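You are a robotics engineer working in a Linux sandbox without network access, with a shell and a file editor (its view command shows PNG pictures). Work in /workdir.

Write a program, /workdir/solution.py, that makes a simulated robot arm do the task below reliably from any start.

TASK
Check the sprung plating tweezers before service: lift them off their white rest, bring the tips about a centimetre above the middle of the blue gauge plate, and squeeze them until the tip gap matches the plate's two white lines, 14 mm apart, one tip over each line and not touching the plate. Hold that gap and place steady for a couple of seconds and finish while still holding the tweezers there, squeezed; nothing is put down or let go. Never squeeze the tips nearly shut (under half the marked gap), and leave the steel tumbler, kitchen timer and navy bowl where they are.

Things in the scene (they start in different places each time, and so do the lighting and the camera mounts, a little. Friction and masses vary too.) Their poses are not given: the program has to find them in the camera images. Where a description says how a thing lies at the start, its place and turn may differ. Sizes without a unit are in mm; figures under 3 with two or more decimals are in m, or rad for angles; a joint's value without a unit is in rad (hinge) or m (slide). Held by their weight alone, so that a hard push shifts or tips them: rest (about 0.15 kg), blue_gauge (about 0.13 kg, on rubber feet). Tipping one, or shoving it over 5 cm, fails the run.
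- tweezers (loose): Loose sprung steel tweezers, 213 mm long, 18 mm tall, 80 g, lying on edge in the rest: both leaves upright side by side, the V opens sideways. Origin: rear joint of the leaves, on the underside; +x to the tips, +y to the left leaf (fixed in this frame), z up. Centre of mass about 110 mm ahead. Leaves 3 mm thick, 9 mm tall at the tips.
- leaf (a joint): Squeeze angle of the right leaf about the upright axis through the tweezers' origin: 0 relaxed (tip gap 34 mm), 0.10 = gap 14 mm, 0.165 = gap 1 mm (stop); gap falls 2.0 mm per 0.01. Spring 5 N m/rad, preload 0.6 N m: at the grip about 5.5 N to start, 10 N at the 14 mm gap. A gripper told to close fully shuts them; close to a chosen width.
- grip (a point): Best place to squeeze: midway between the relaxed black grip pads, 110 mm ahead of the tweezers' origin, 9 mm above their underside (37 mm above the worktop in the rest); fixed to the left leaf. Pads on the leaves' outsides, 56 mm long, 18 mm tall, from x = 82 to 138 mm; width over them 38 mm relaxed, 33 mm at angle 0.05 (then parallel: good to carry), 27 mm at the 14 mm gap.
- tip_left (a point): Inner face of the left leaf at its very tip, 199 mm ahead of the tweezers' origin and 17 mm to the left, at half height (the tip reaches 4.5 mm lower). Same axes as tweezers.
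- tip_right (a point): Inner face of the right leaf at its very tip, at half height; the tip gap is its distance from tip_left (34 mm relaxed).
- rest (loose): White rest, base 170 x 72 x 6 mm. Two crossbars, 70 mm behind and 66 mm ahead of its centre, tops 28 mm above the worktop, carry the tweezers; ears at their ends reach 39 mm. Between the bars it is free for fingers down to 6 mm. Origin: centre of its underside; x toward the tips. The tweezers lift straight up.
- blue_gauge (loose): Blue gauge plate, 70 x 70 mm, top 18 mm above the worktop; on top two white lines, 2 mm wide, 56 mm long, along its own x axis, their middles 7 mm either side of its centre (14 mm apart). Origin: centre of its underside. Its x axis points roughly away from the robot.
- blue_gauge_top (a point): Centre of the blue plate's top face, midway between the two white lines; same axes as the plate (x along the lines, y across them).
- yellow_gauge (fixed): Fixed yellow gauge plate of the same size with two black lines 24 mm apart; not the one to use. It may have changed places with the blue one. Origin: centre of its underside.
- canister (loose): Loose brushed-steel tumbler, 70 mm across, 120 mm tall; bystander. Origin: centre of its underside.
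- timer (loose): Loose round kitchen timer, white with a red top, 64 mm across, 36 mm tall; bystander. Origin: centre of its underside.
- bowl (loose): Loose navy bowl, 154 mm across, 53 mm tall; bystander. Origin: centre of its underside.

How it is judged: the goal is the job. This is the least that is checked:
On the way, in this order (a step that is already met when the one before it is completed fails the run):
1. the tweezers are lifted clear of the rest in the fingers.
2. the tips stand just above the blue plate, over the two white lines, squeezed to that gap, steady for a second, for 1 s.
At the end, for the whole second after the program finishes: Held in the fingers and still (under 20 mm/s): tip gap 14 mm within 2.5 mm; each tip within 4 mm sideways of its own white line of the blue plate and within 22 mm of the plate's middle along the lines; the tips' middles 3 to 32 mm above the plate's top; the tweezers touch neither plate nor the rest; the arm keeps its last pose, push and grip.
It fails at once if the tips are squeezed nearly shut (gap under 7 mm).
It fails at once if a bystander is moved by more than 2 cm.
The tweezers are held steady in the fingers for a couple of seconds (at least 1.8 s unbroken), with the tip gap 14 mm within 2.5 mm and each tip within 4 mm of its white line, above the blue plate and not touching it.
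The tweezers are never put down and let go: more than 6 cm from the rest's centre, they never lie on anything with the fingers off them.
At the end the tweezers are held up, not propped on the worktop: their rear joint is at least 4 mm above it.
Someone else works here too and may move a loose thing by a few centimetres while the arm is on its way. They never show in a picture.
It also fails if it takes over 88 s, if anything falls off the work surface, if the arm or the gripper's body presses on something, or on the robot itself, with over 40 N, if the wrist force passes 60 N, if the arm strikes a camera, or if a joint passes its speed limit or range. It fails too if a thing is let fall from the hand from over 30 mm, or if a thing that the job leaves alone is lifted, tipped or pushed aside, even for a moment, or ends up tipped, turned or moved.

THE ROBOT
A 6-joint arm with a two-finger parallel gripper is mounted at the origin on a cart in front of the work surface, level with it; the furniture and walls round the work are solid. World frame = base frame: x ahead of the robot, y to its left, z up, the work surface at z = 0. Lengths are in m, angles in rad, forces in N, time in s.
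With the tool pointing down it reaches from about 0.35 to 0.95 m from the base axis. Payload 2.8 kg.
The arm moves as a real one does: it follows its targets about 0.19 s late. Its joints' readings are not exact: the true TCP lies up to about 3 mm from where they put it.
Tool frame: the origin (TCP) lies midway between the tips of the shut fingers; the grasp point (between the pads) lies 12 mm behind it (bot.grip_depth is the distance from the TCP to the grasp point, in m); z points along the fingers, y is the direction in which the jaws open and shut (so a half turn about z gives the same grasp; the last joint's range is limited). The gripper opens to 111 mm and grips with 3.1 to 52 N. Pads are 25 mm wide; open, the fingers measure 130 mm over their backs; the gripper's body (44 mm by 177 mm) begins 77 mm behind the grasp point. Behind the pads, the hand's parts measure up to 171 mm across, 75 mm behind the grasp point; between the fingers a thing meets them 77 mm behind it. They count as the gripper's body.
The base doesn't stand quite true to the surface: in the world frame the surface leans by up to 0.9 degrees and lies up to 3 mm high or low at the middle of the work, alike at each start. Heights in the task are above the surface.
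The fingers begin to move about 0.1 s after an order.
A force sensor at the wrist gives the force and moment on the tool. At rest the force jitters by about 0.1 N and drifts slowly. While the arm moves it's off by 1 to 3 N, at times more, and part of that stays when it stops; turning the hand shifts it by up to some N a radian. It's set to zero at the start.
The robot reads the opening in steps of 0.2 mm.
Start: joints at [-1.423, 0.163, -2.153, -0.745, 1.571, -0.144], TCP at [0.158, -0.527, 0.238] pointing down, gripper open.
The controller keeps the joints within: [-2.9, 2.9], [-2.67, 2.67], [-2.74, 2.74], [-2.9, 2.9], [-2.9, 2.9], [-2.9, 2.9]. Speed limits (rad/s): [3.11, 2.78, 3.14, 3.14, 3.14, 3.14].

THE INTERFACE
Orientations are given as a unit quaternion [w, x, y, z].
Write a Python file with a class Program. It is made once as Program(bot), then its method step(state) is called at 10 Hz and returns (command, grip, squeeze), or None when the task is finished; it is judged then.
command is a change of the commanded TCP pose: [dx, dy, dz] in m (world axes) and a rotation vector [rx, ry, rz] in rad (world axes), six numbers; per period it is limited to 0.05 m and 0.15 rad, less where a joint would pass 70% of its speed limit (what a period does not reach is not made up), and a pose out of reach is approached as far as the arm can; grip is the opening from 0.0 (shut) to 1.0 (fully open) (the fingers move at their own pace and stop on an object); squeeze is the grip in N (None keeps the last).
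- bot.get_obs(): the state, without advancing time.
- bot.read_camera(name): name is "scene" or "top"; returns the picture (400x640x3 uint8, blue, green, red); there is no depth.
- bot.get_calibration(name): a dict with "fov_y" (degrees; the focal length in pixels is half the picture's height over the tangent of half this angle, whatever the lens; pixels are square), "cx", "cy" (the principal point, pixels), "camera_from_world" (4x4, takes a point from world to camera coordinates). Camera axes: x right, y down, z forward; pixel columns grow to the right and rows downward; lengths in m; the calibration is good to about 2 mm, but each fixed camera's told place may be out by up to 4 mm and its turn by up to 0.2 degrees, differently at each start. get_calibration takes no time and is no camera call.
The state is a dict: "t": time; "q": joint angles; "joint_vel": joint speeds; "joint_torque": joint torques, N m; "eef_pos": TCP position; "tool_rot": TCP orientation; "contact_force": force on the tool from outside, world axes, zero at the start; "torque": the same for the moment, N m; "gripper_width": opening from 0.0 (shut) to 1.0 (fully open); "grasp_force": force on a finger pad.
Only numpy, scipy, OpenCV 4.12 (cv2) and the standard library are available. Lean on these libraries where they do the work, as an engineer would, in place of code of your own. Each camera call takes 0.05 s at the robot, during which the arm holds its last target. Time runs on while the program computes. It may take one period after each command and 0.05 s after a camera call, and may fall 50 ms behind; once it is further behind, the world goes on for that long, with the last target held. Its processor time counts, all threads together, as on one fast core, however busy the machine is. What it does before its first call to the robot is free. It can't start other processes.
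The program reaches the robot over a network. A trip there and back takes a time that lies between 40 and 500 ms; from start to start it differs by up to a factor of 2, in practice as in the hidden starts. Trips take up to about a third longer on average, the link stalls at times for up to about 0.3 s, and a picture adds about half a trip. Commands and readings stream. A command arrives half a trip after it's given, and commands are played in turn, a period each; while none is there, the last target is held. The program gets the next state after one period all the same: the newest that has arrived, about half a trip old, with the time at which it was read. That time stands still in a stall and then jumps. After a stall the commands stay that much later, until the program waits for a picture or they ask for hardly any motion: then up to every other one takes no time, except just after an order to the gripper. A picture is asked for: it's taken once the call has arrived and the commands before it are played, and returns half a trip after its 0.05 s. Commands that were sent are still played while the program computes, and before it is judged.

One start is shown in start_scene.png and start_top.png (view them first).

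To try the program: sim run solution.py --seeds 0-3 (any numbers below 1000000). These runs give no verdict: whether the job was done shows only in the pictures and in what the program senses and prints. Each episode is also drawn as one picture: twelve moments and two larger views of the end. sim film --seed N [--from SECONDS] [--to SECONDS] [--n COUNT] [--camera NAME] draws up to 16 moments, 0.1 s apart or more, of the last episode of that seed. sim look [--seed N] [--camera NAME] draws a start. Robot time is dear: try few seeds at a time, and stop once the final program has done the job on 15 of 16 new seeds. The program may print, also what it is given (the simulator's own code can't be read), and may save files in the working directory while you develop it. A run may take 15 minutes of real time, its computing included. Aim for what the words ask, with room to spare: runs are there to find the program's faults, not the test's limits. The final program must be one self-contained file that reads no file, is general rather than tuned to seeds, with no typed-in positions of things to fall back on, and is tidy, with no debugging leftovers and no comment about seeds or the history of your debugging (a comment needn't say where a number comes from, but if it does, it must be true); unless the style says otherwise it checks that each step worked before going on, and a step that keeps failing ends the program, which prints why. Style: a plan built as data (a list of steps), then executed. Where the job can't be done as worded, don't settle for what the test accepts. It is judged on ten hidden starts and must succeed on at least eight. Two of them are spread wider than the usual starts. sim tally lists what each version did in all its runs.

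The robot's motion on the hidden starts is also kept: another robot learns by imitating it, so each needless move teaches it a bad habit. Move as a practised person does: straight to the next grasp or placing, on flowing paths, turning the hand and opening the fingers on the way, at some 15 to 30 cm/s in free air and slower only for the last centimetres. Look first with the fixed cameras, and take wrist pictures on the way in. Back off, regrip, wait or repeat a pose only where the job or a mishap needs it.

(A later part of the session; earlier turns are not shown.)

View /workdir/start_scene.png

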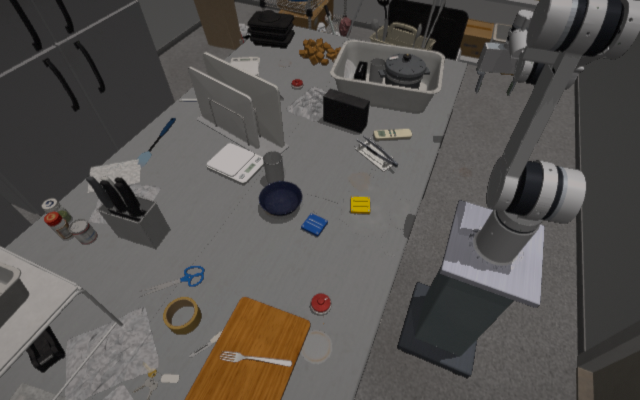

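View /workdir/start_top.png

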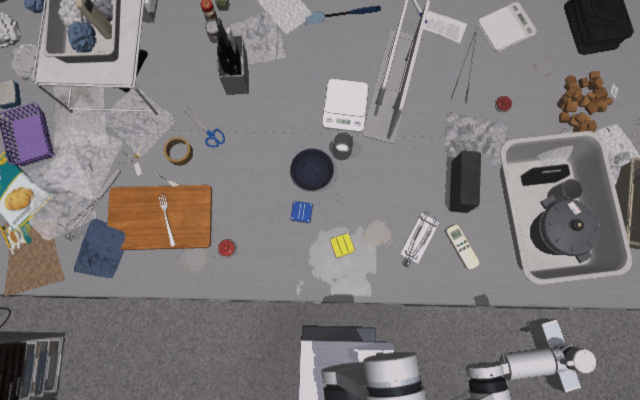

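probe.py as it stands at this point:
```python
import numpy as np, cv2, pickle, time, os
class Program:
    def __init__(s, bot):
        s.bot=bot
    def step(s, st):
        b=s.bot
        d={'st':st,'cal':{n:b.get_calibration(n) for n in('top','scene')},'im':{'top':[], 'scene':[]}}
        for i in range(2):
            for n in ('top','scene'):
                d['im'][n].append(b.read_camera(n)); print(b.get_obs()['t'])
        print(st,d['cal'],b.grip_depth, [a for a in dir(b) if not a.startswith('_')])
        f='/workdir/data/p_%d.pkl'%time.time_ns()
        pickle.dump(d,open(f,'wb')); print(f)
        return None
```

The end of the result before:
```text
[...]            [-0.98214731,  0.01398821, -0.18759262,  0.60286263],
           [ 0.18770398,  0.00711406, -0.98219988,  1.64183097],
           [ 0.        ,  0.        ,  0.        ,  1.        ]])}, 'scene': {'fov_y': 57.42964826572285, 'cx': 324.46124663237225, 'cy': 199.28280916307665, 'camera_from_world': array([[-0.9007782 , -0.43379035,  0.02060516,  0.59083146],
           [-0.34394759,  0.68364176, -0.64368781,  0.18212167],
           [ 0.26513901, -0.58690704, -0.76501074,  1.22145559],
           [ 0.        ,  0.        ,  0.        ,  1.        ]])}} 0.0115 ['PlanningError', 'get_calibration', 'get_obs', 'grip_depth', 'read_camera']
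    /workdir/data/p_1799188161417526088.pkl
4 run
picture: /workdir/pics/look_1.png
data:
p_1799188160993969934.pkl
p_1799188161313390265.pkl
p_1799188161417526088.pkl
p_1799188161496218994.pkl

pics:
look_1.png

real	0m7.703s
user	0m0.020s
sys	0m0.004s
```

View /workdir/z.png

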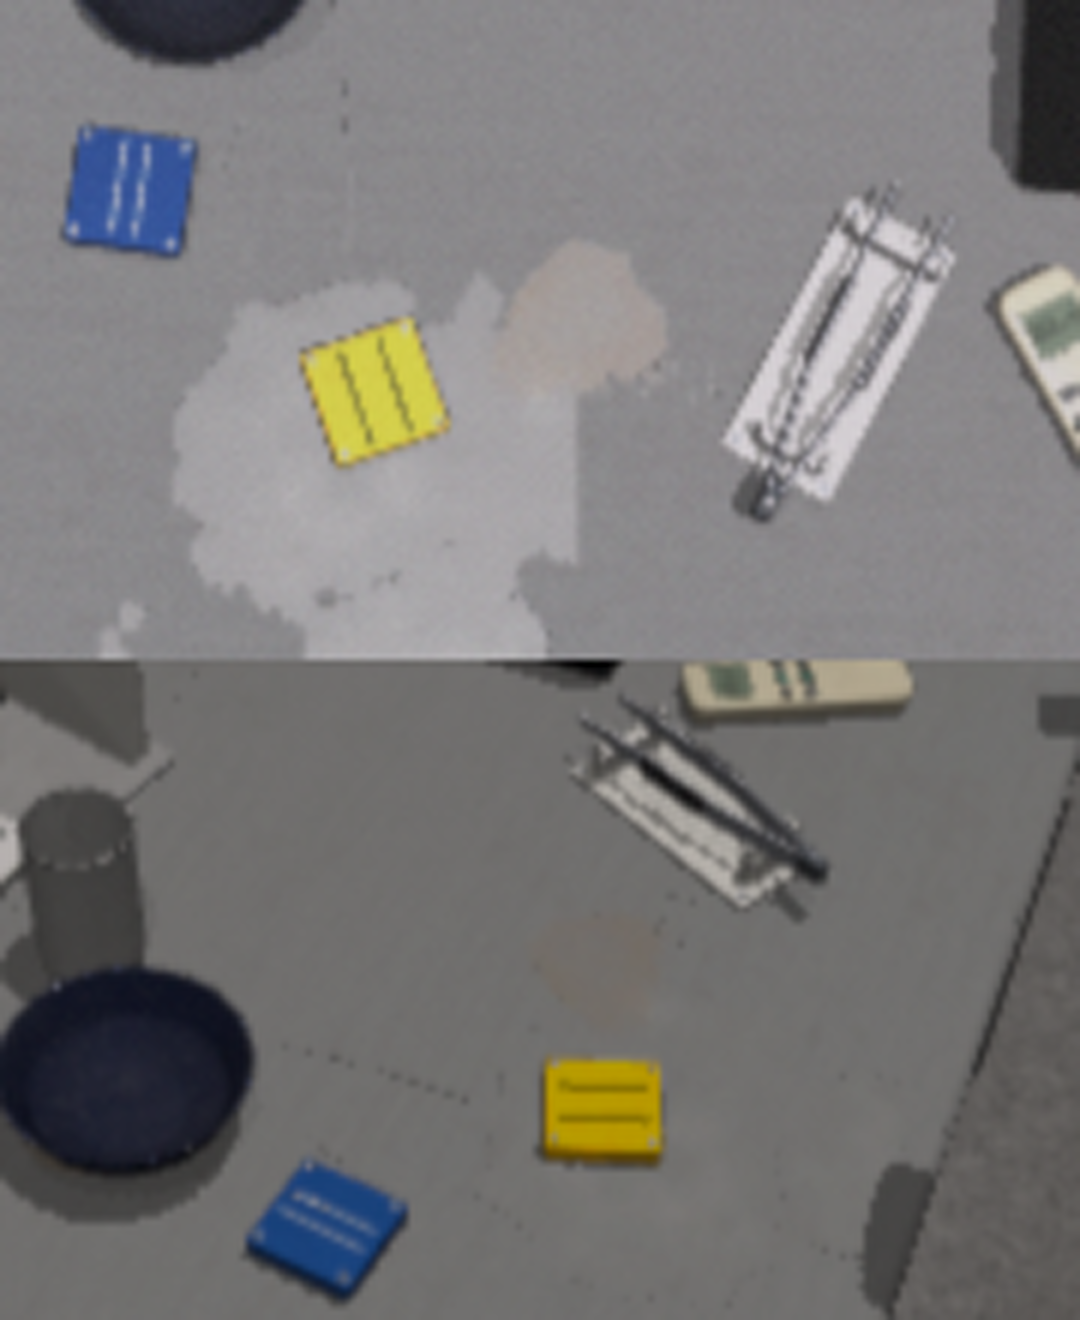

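```bash
cd /workdir; cat > probe.py <<'E'
import numpy as np, cv2, pickle, time, os
class Program:
    def __init__(s, bot):
        s.bot=bot
    def step(s, st):
        b=s.bot
        d={'st':st,'cal':{n:b.get_calibration(n) for n in('top','scene')},'im':{'top':[], 'scene':[]}}
        for n in ('top','scene'):
            d['im'][n].append(b.read_camera(n))
        f='/workdir/data/p_%d.pkl'%time.time_ns()
        pickle.dump(d,open(f,'wb')); print(f)
        return None
E
cd data; mv p_1799188161496218994.pkl s0.pkl; mv p_1799188161313390265.pkl s1.pkl; mv p_1799188160993969934.pkl s2.pkl; mv p_1799188161417526088.pkl s3.pkl; cd ..
sim run probe.py --seeds 4-15 > o.txt; python3 - <<'E'
import re,os,pickle,cv2,numpy as np
t=open('o.txt').read()
for s,f in re.findall(r'seed (\d+):.*?(/workdir/data/p_\d+.pkl)',t,re.S): os.rename(f,f'data/s{s}.pkl')
D=[pickle.load(open(f'data/s{i}.pkl','rb')) for i in range(16)]
for n in('top','scene'):
    cv2.imwrite(f'all_{n}.png',np.vstack([np.hstack([D[r*3+c]['im'][n][0] for c in range(3)]) for r in range(4)]))
E
```

View /workdir/all_top.png

View /workdir/all_scene.png

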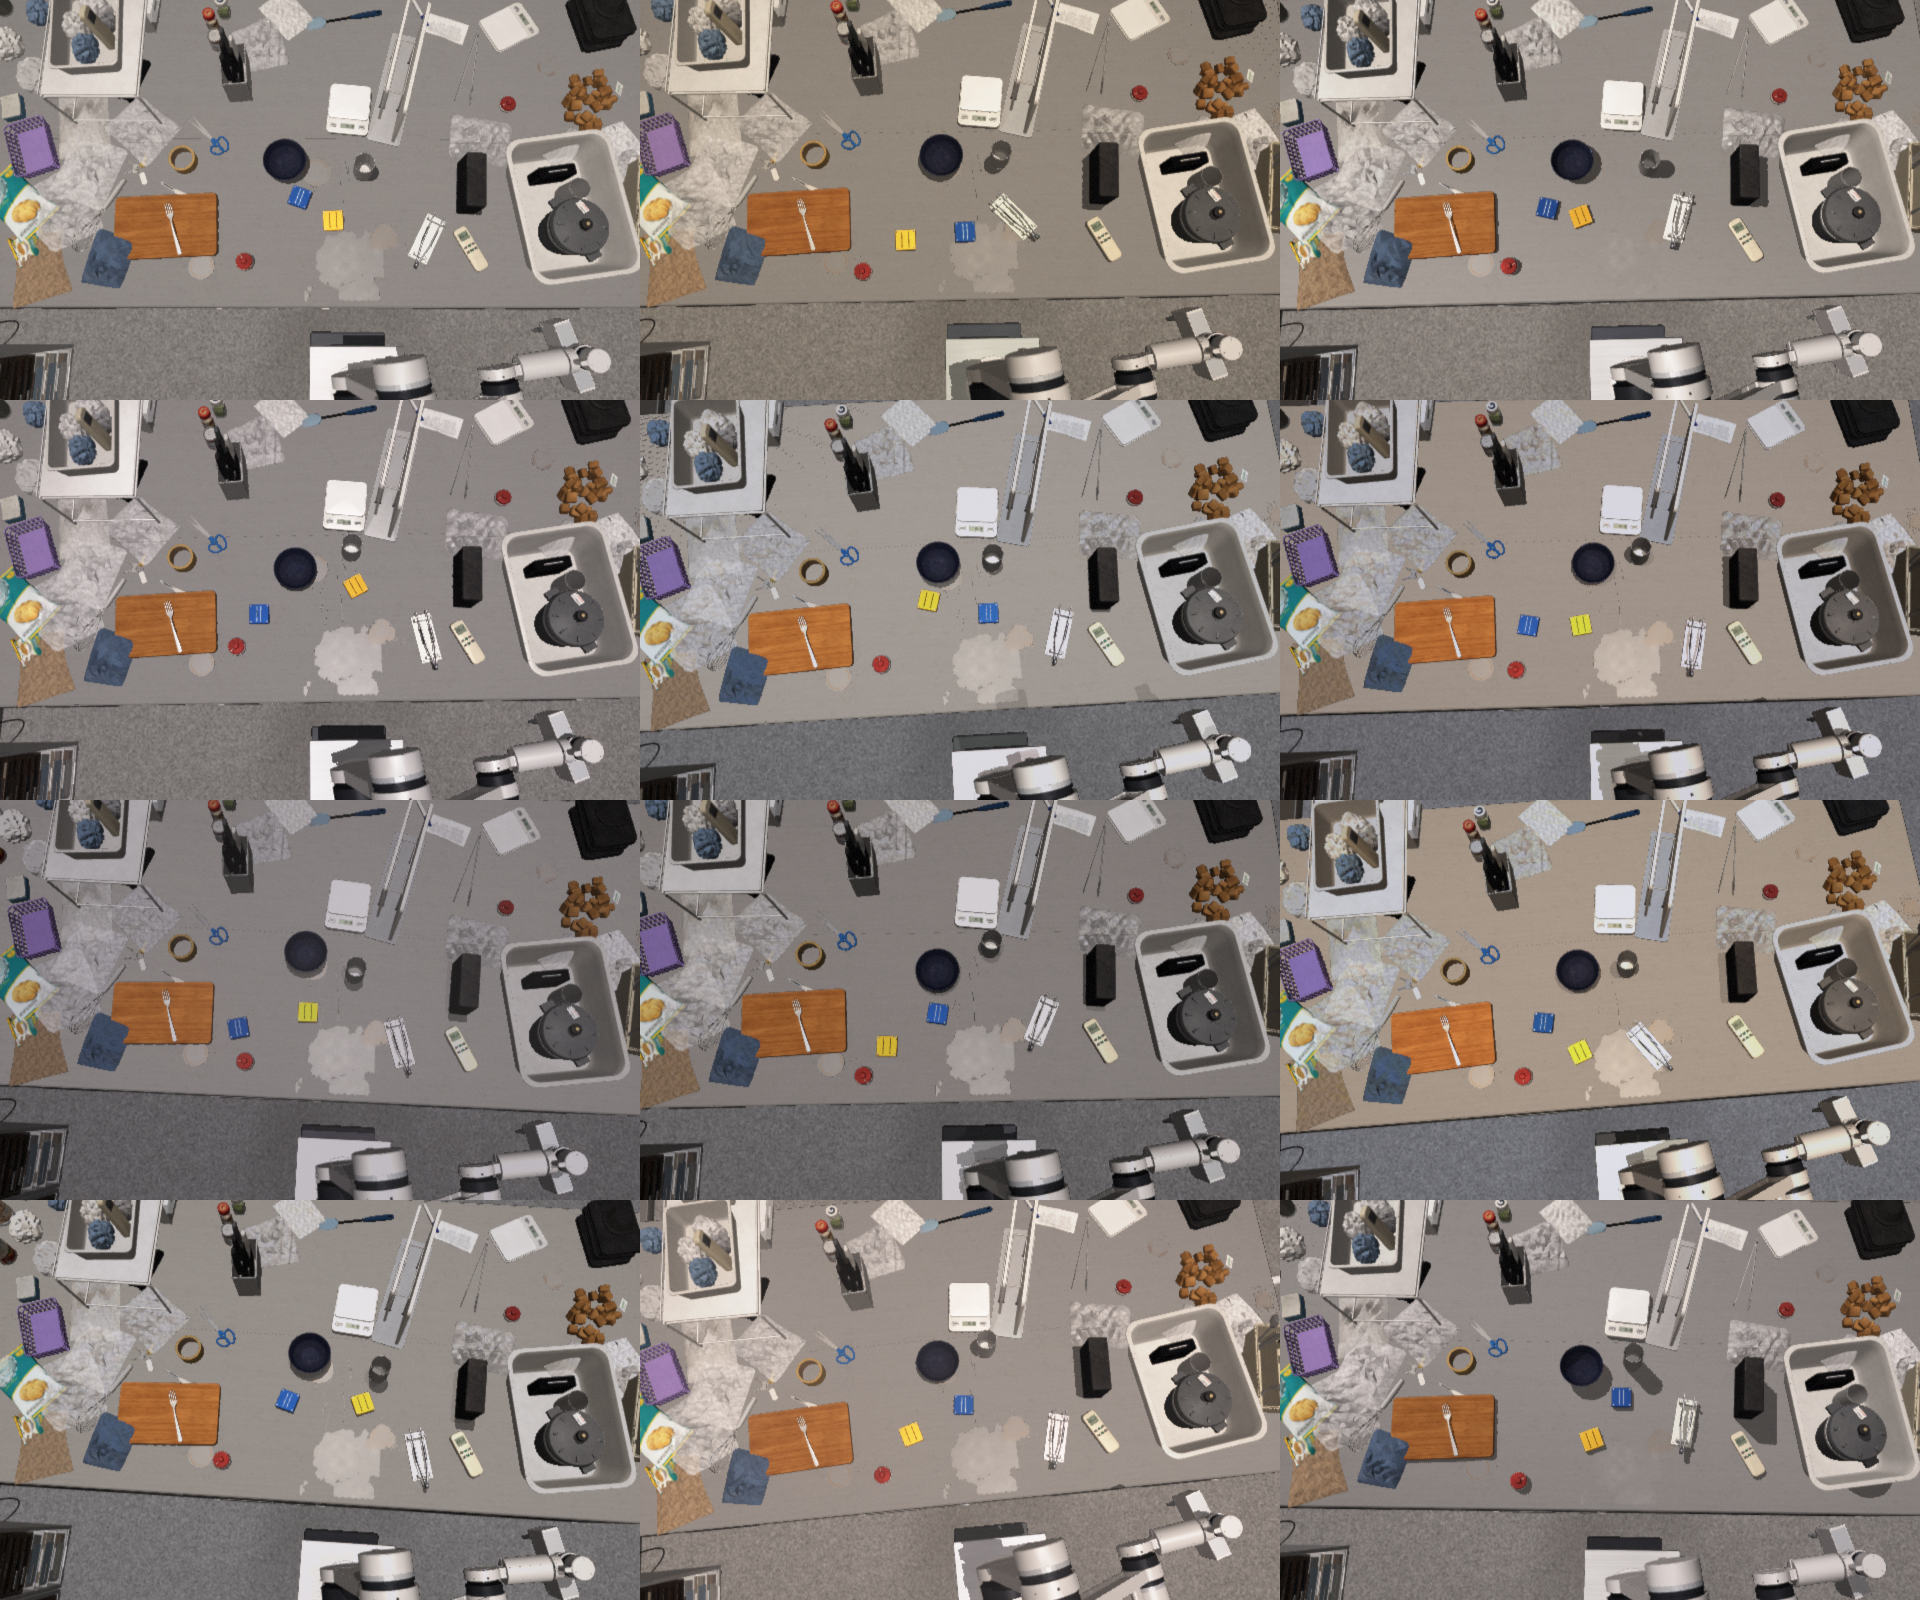

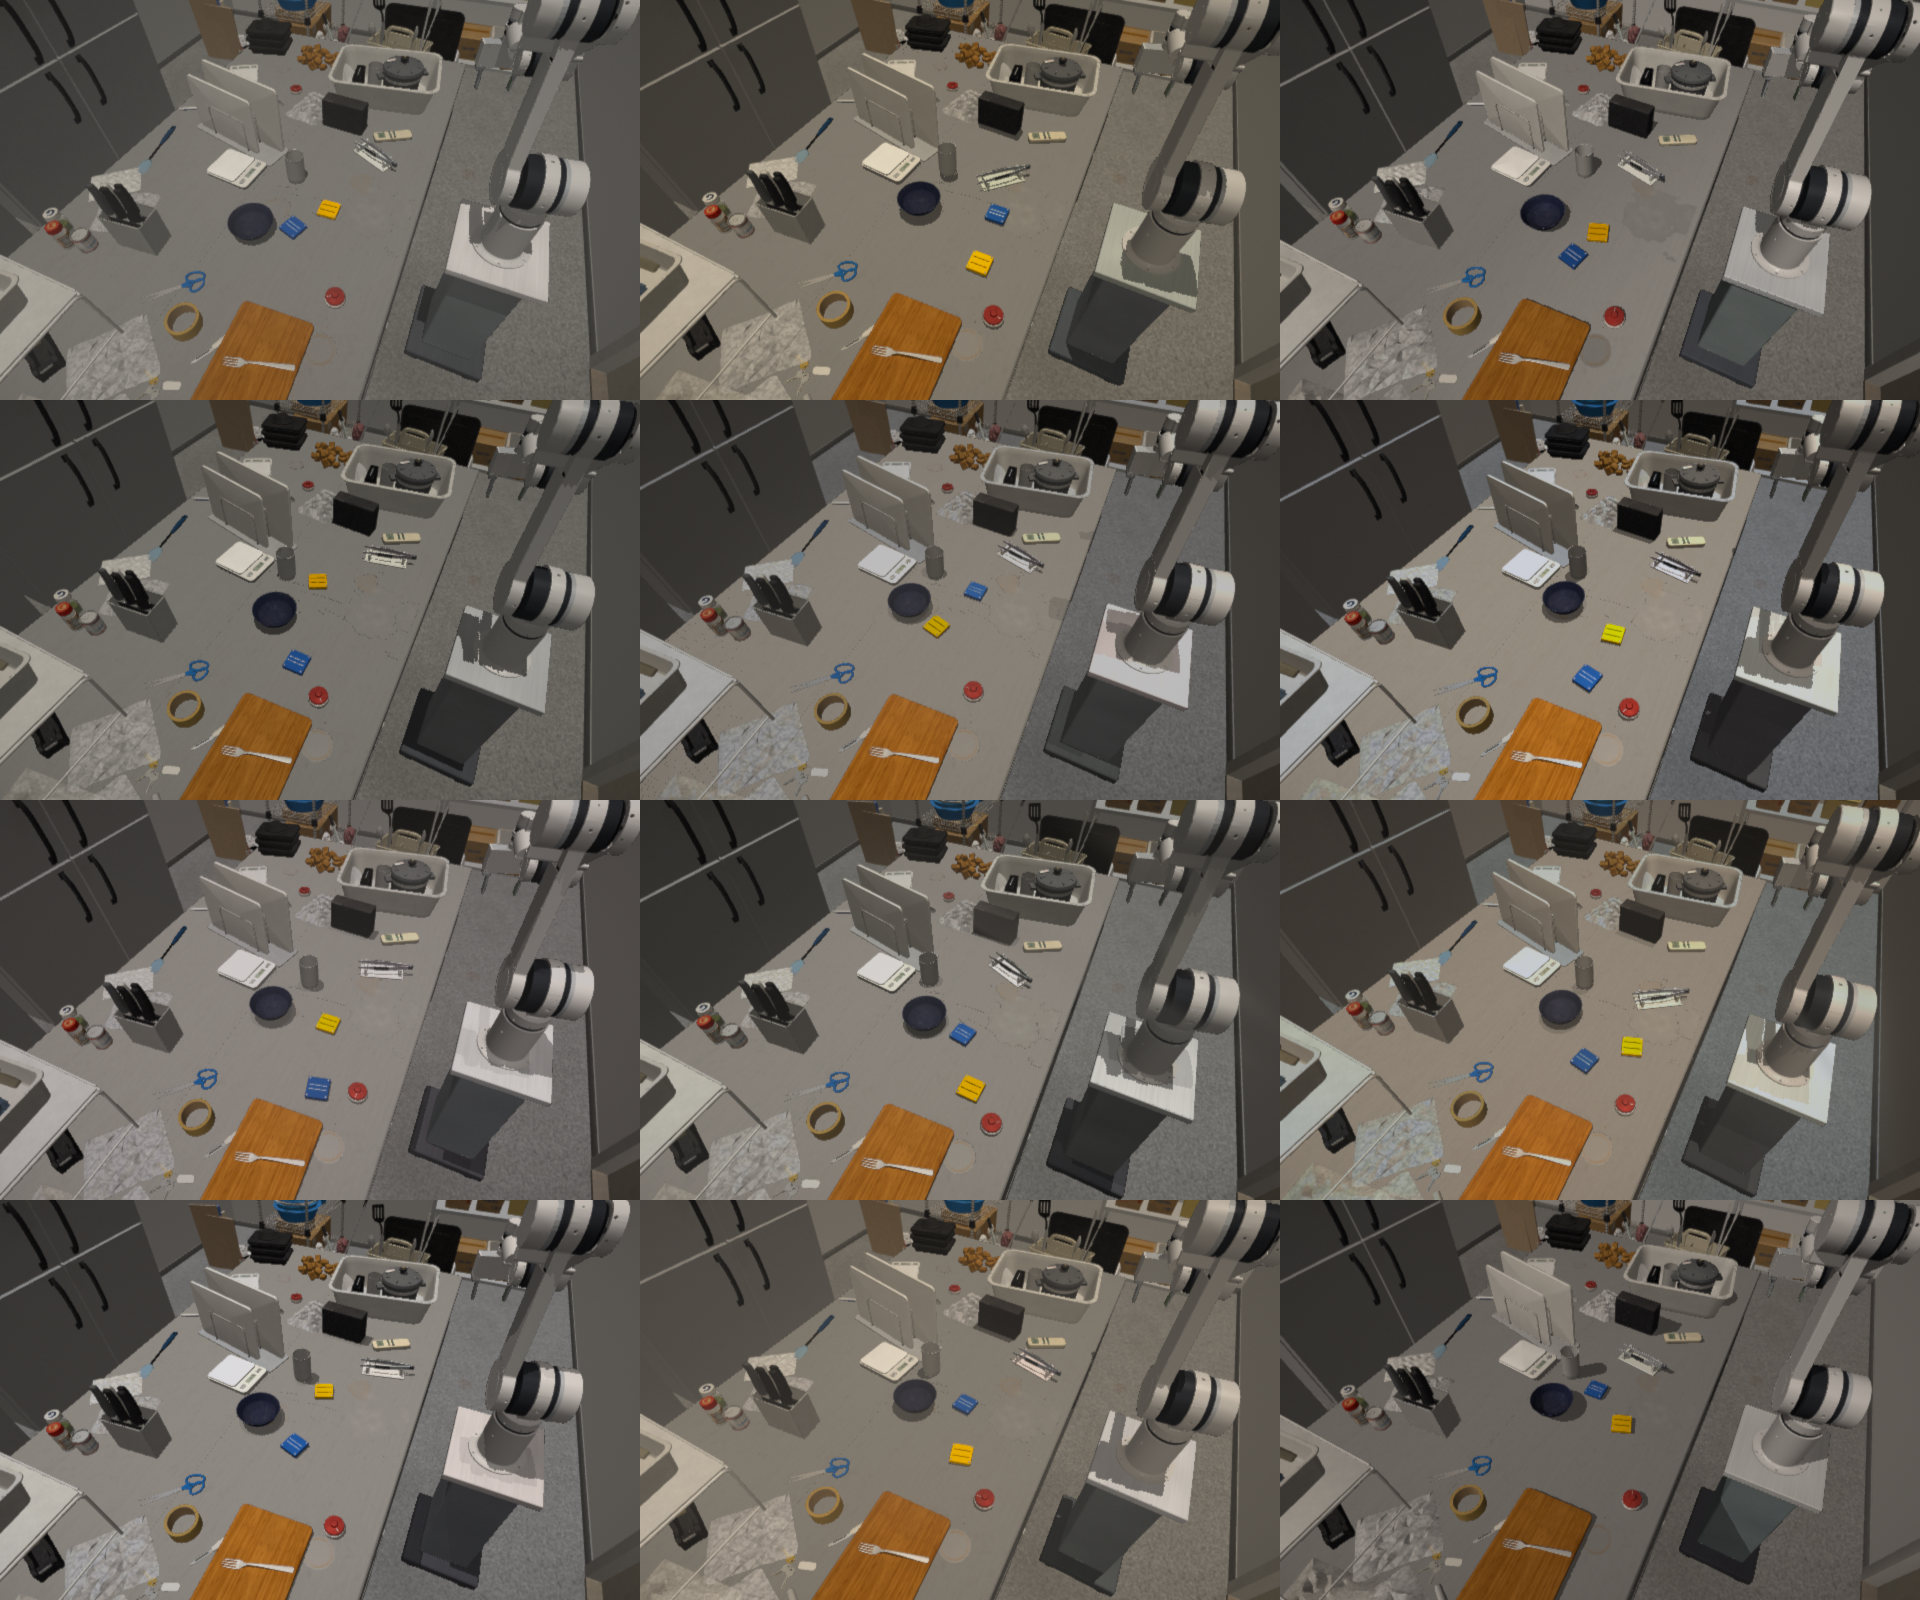

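```bash
cd /workdir; cat > dev.py <<'E'
import pickle,cv2,numpy as np
def load(i): return pickle.load(open(f'data/s{i}.pkl','rb'))
class Cam:
    def __init__(s,c):
        s.f=200/np.tan(np.radians(c['fov_y'])/2); s.c=np.array([c['cx'],c['cy']]); T=np.array(c['camera_from_world']); s.R=T[:3,:3]; s.t=T[:3,3]; s.o=-s.R.T@s.t
    def proj(s,P):
        p=np.asarray(P)@s.R.T+s.t; return p[...,:2]/p[...,2:]*s.f+s.c
    def back(s,uv,z):
        uv=np.asarray(uv,float); d=np.concatenate([(uv-s.c)/s.f,np.ones(uv.shape[:-1]+(1,))],-1)@s.R
        return s.o+d*((z-s.o[2])/d[...,2:])
def blue(im,cam):
    f=im.astype(float); m=((f[...,0]-f[...,2])>45)&(f[...,0]>80)
    n,l,st,c=cv2.connectedComponentsWithStats(cv2.morphologyEx(m.astype(np.uint8),cv2.MORPH_CLOSE,np.ones((3,3))))
    for k in range(1,n):
        p=cam.back(c[k],.018)
        if st[k,4]>150 and .35<p[0]<.8 and abs(p[1])<.42: return c[k],p
E
python3 - <<'E'
from dev import *
rows=[]
for i in range(16):
    d=load(i); r=[]
    for n in('top','scene'):
        cam=Cam(d['cal'][n]); im=d['im'][n][0]; c,p=blue(im,cam); print(i,n,cam.o.round(3),p.round(4),end=' ')
        x,y=c.round().astype(int); r.append(im[y-20:y+20,x-20:x+20])
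    print(); rows.append(np.hstack(r))
cv2.imwrite('z.png',cv2.resize(np.vstack([np.hstack(rows[k*3:k*3+3]) for k in range(4)]),None,fx=8,fy=8,interpolation=cv2.INTER_NEAREST))
d=load(0);a,b=d['im']['top'];print((a.astype(float)-b).std((0,1))/2**.5)
for i in (8,9,10):
    g=cv2.cvtColor(load(i)['im']['top'][0],cv2.COLOR_BGR2GRAY).astype(float)
    cam=Cam(load(i)['cal']['top']);P=cam.proj(np.array([[.27,y,0] for y in np.linspace(-.9,1.1,100)]));pts=[]
    for u,v in P.round().astype(int):
        if 2<u<637: pts.append((u,v-8+g[v-8:v+8,u-1:u+2].mean(1).argmin()))
    pts=np.array(pts);print(np.polyfit((pts[:,0]-320)/320,pts[:,1],2), np.median(cam.back(pts,0)[:,0]))
E
```

View /workdir/z.png

View /workdir/pics/look_1.png

```text
0 top [0.283 0.1   1.708] [0.6662 0.1987 0.018 ] 0 scene [0.266 0.839 1.025] [0.6563 0.2042 0.018 ] 
1 top [0.285 0.088 1.705] [0.5106 0.0916 0.018 ] 1 scene [0.281 0.857 1.029] [0.5151 0.0933 0.018 ] 
2 top [0.27  0.082 1.731] [0.6169 0.3045 0.018 ] 2 scene [0.262 0.837 1.035] [0.6097 0.3138 0.018 ] 
3 top [0.285 0.081 1.727] [0.5903 0.3326 0.018 ] 3 scene [0.271 0.849 1.039] [0.5928 0.3388 0.018 ] 
4 top [0.287 0.087 1.702] [0.6081 0.0038 0.018 ] 4 scene [0.278 0.86  1.049] [0.614  0.0069 0.018 ] 
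5 top [0.261 0.087 1.732] [0.5644 0.3691 0.018 ] 5 scene [0.272 0.866 1.027] [0.5685 0.3724 0.018 ] 
6 top [0.269 0.068 1.731] [0.518  0.3917 0.018 ] 6 scene [0.283 0.865 1.05 ] [0.5203 0.3952 0.018 ] 
7 top [0.287 0.098 1.701] [0.5876 0.1709 0.018 ] 7 scene [0.253 0.844 1.023] [0.581  0.1754 0.018 ] 
8 top [0.26  0.095 1.722] [0.5855 0.3098 0.018 ] 8 scene [0.25  0.858 1.047] [0.5906 0.3131 0.018 ] 
9 top [0.257 0.081 1.728] [0.6383 0.2477 0.018 ] 9 scene [0.264 0.871 1.026] [0.6306 0.2539 0.018 ] 
10 top [0.273 0.085 1.735] [0.6255 0.0809 0.018 ] 10 scene [0.253 0.859 1.024] [0.6236 0.0831 0.018 ] 
11 top [0.263 0.086 1.702] [0.6677 0.0404 0.018 ] 11 scene [0.254 0.863 1.047] [0.6711 0.0489 0.018 ] 
12 top [0.266 0.079 1.734] [0.7049 0.1282 0.018 ] 12 scene [0.283 0.853 1.042] [0.704  0.1272 0.018 ] 
13 top [0.284 0.073 1.71 ] [0.611  0.0064 0.018 ] 13 scene [0.271 0.856 1.028] [0.6053 0.0098 0.018 ] 
14 top [0.261 0.081 1.702] [0.6766 0.1596 0.018 ] 14 scene [0.272 0.853 1.025] [0.6793 0.1624 0.018 ] 
15 top [0.263 0.072 1.701] [0.5398 0.0897 0.018 ] 15 scene [0.248 0.852 1.024] [0.5374 0.0916 0.018 ] 
[1.34627486 1.3503023  1.31249746]
[-1.95767084e-01 -2.61798998e+01  3.07749178e+02] 0.2722665163104234
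[-1.93127103e-01  2.06605603e+01  3.04072379e+02] 0.2790887556556976
[ 4.62736786e-02 -3.22072999e+01  3.03959165e+02] 0.2766849831955415
```

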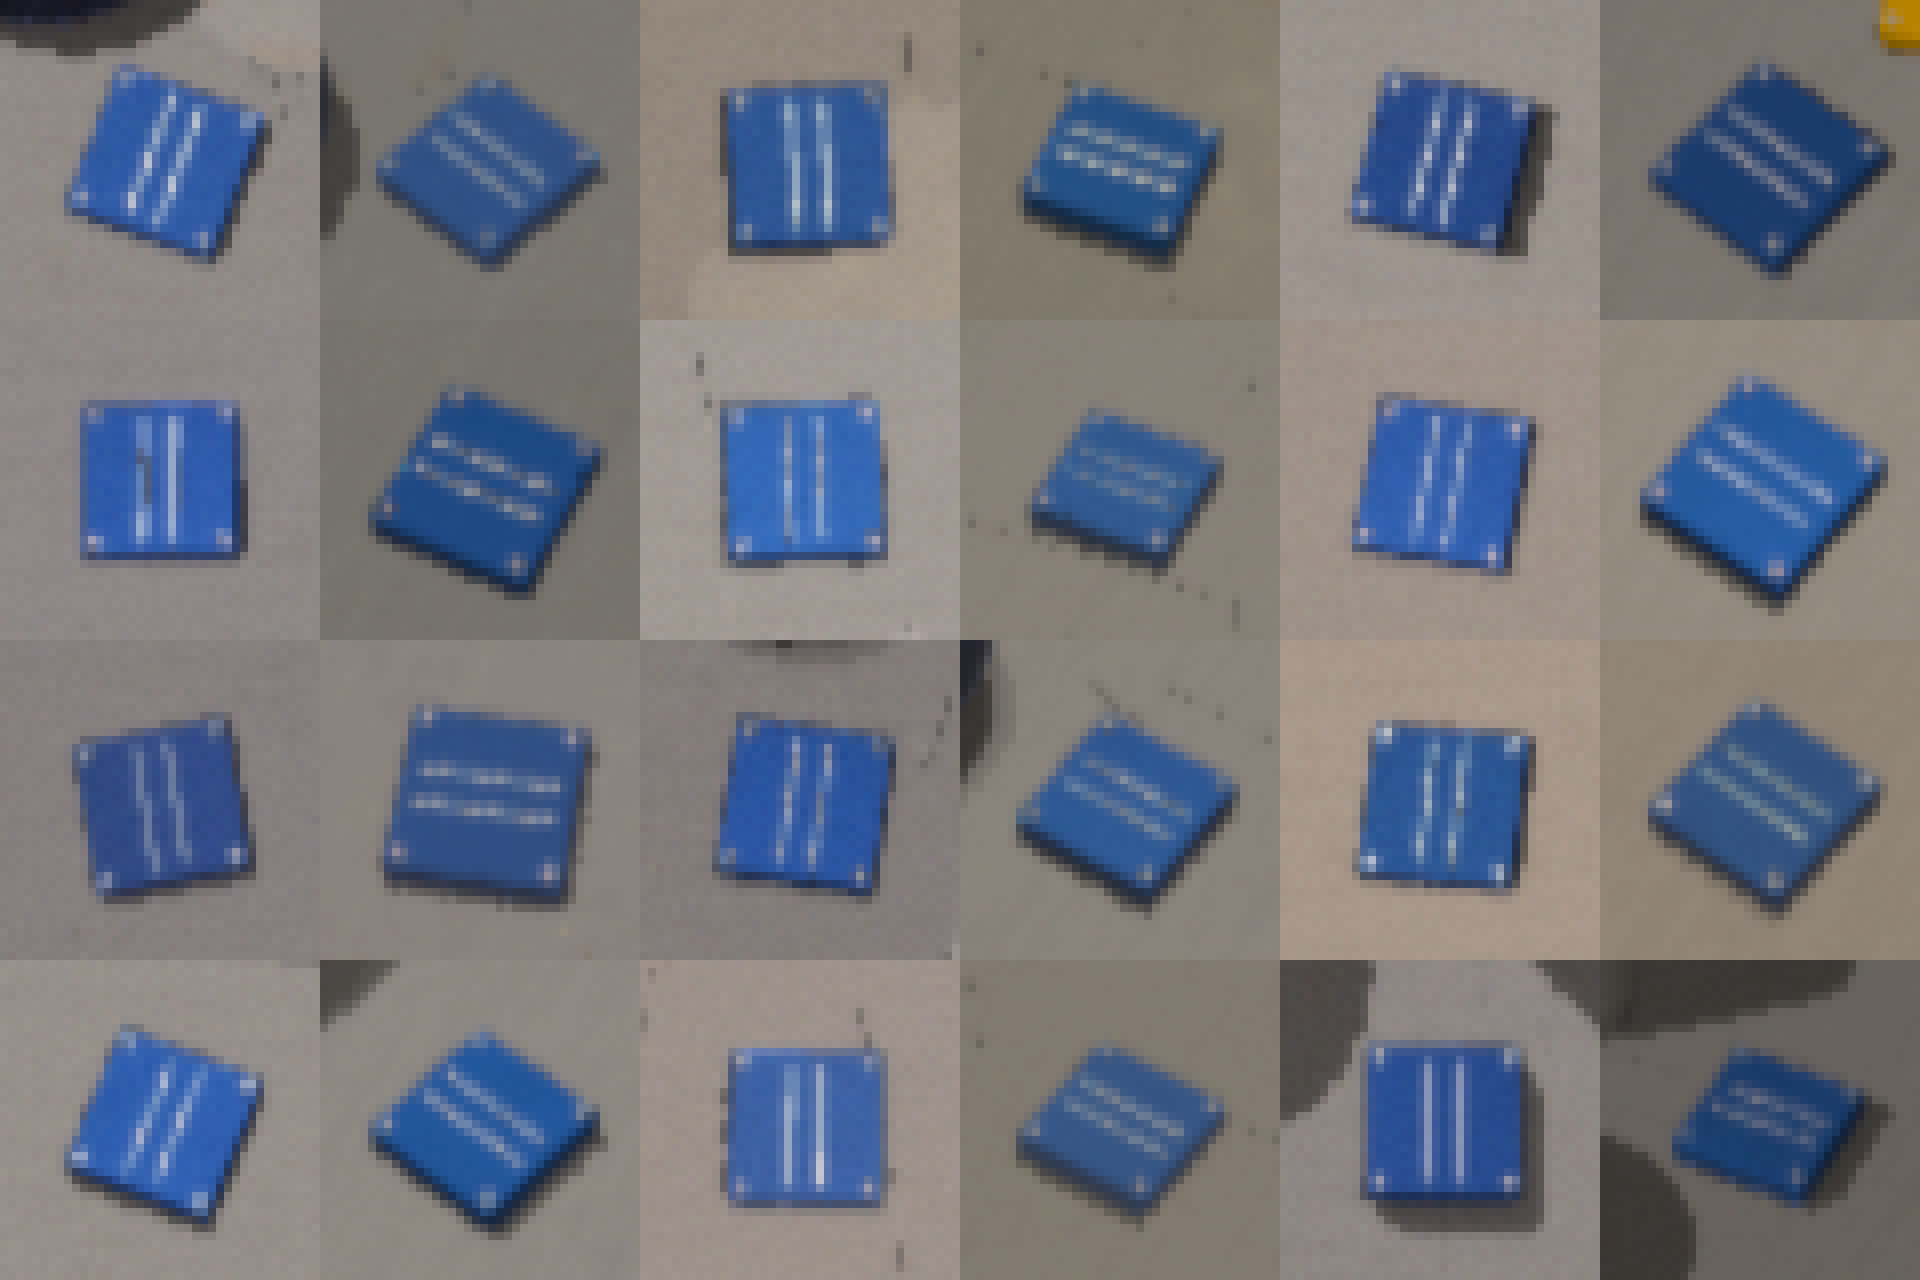

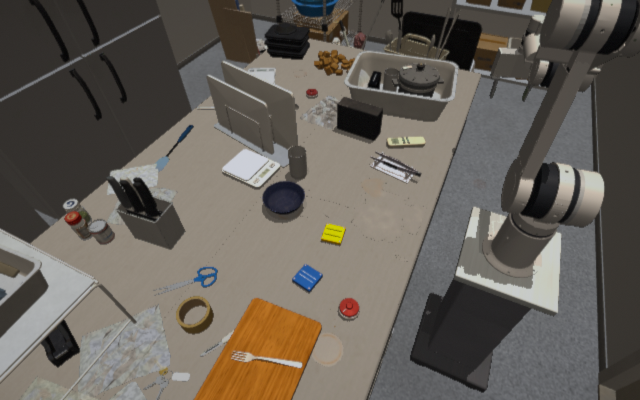

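```bash
cd /workdir; cat >> dev.py <<'E'
def rect(im,cam,x,y,yaw,z,hl,hw,res):
    a,b=np.meshgrid(np.arange(-hl,hl+1e-9,res),-np.arange(-hw,hw+1e-9,res))
    c,s=np.cos(yaw),np.sin(yaw)
    P=np.stack([x+c*a-s*b,y+s*a+c*b,np.full_like(a,z)],-1)
    return cv2.remap(im,cam.proj(P).astype(np.float32),None,cv2.INTER_CUBIC)
def coarse(im,cam):
    g=im.min(2).astype(np.float32);res=.003
    W=rect(g,cam,.56,-.2,0,.006,.3,.3,res);best=(-1,)
    for yaw in np.radians(np.arange(-70,70,2)):
        a,b=np.meshgrid(np.arange(-35,36)*res,-np.arange(-35,36)*res);c,s=np.cos(yaw),np.sin(yaw)
        u,v=c*a+s*b,-s*a+c*b;d=np.maximum(abs(u)-.085,abs(v)-.036)
        T=(-d*np.exp(-(d/.005)**2)).astype(np.float32);T[abs(d)<.01]-=T.sum()/(abs(d)<.01).sum()
        r=cv2.matchTemplate(W,T,cv2.TM_CCORR);_,m,_,l=cv2.minMaxLoc(r)
        if m>best[0]:best=(m,.26+(l[0]+35)*res,.1-(l[1]+35)*res,yaw)
    from scipy.optimize import minimize
    a,b=np.meshgrid(np.arange(-50,51)*.002,np.arange(-25,26)*.002);d=np.maximum(abs(a)-.085,abs(b)-.036);T=-d*np.exp(-(d/.004)**2)
    k=np.array([.01,.01,.1]);p0=np.array(best[1:])
    r=minimize(lambda p:-(rect(g,cam,*(p0+p*k),.006,.1,.05,.002)*T).sum(),np.zeros(3),method='Nelder-Mead',options=dict(initial_simplex=np.vstack([np.zeros(3),np.eye(3)*.2]),maxfev=80))
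    return p0+r.x*k
E
python3 - <<'E'
from dev import *
A={z:[] for z in(.006,.028,.044)};crops=[]
for i in range(16):
    d=load(i);cam=Cam(d['cal']['top']);im=d['im']['top'][0];p=coarse(im,cam);print(i,p.round(3))
    for z in A:A[z].append(rect(im,cam,*p,z,.13,.05,.0004))
    c=Cam(d['cal']['scene']);u,v=c.proj([p[0],p[1],.02]).round().astype(int);crops.append(d['im']['scene'][0][v-25:v+25,u-38:u+38])
cv2.imwrite('z.png',np.vstack([np.hstack([np.mean(A[z],0) for z in A])]+[np.hstack(A[.044][k*3:k*3+3]) for k in range(5)]))
cv2.imwrite('z2.png',cv2.resize(np.vstack([np.hstack(crops[k*4:k*4+4]) for k in range(4)]),None,fx=6,fy=6,interpolation=cv2.INTER_CUBIC))
E
```

View /workdir/z.png

View /workdir/z2.png

```text
0 [ 0.519 -0.251 -0.467]
1 [ 0.564 -0.081  0.766]
2 [ 0.569 -0.164 -0.282]
3 [ 0.498 -0.261  0.206]
4 [ 0.523 -0.24  -0.299]
5 [ 0.478 -0.219 -0.191]
6 [ 0.493 -0.184  0.288]
7 [ 0.559 -0.196 -0.421]
8 [ 0.474 -0.056  0.628]
9 [ 0.469 -0.231  0.222]
10 [ 0.476 -0.238 -0.254]
11 [ 0.583 -0.183 -0.17 ]
12 [ 0.504 -0.135 -0.423]
13 [ 0.543 -0.237 -0.176]
14 [ 0.601 -0.149  0.222]
15 [ 0.477 -0.245 -0.369]
[ WARN:0@1.271] global loadsave.cpp:1063 imwrite_ Unsupported depth image for selected encoder is fallbacked to CV_8U.
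```

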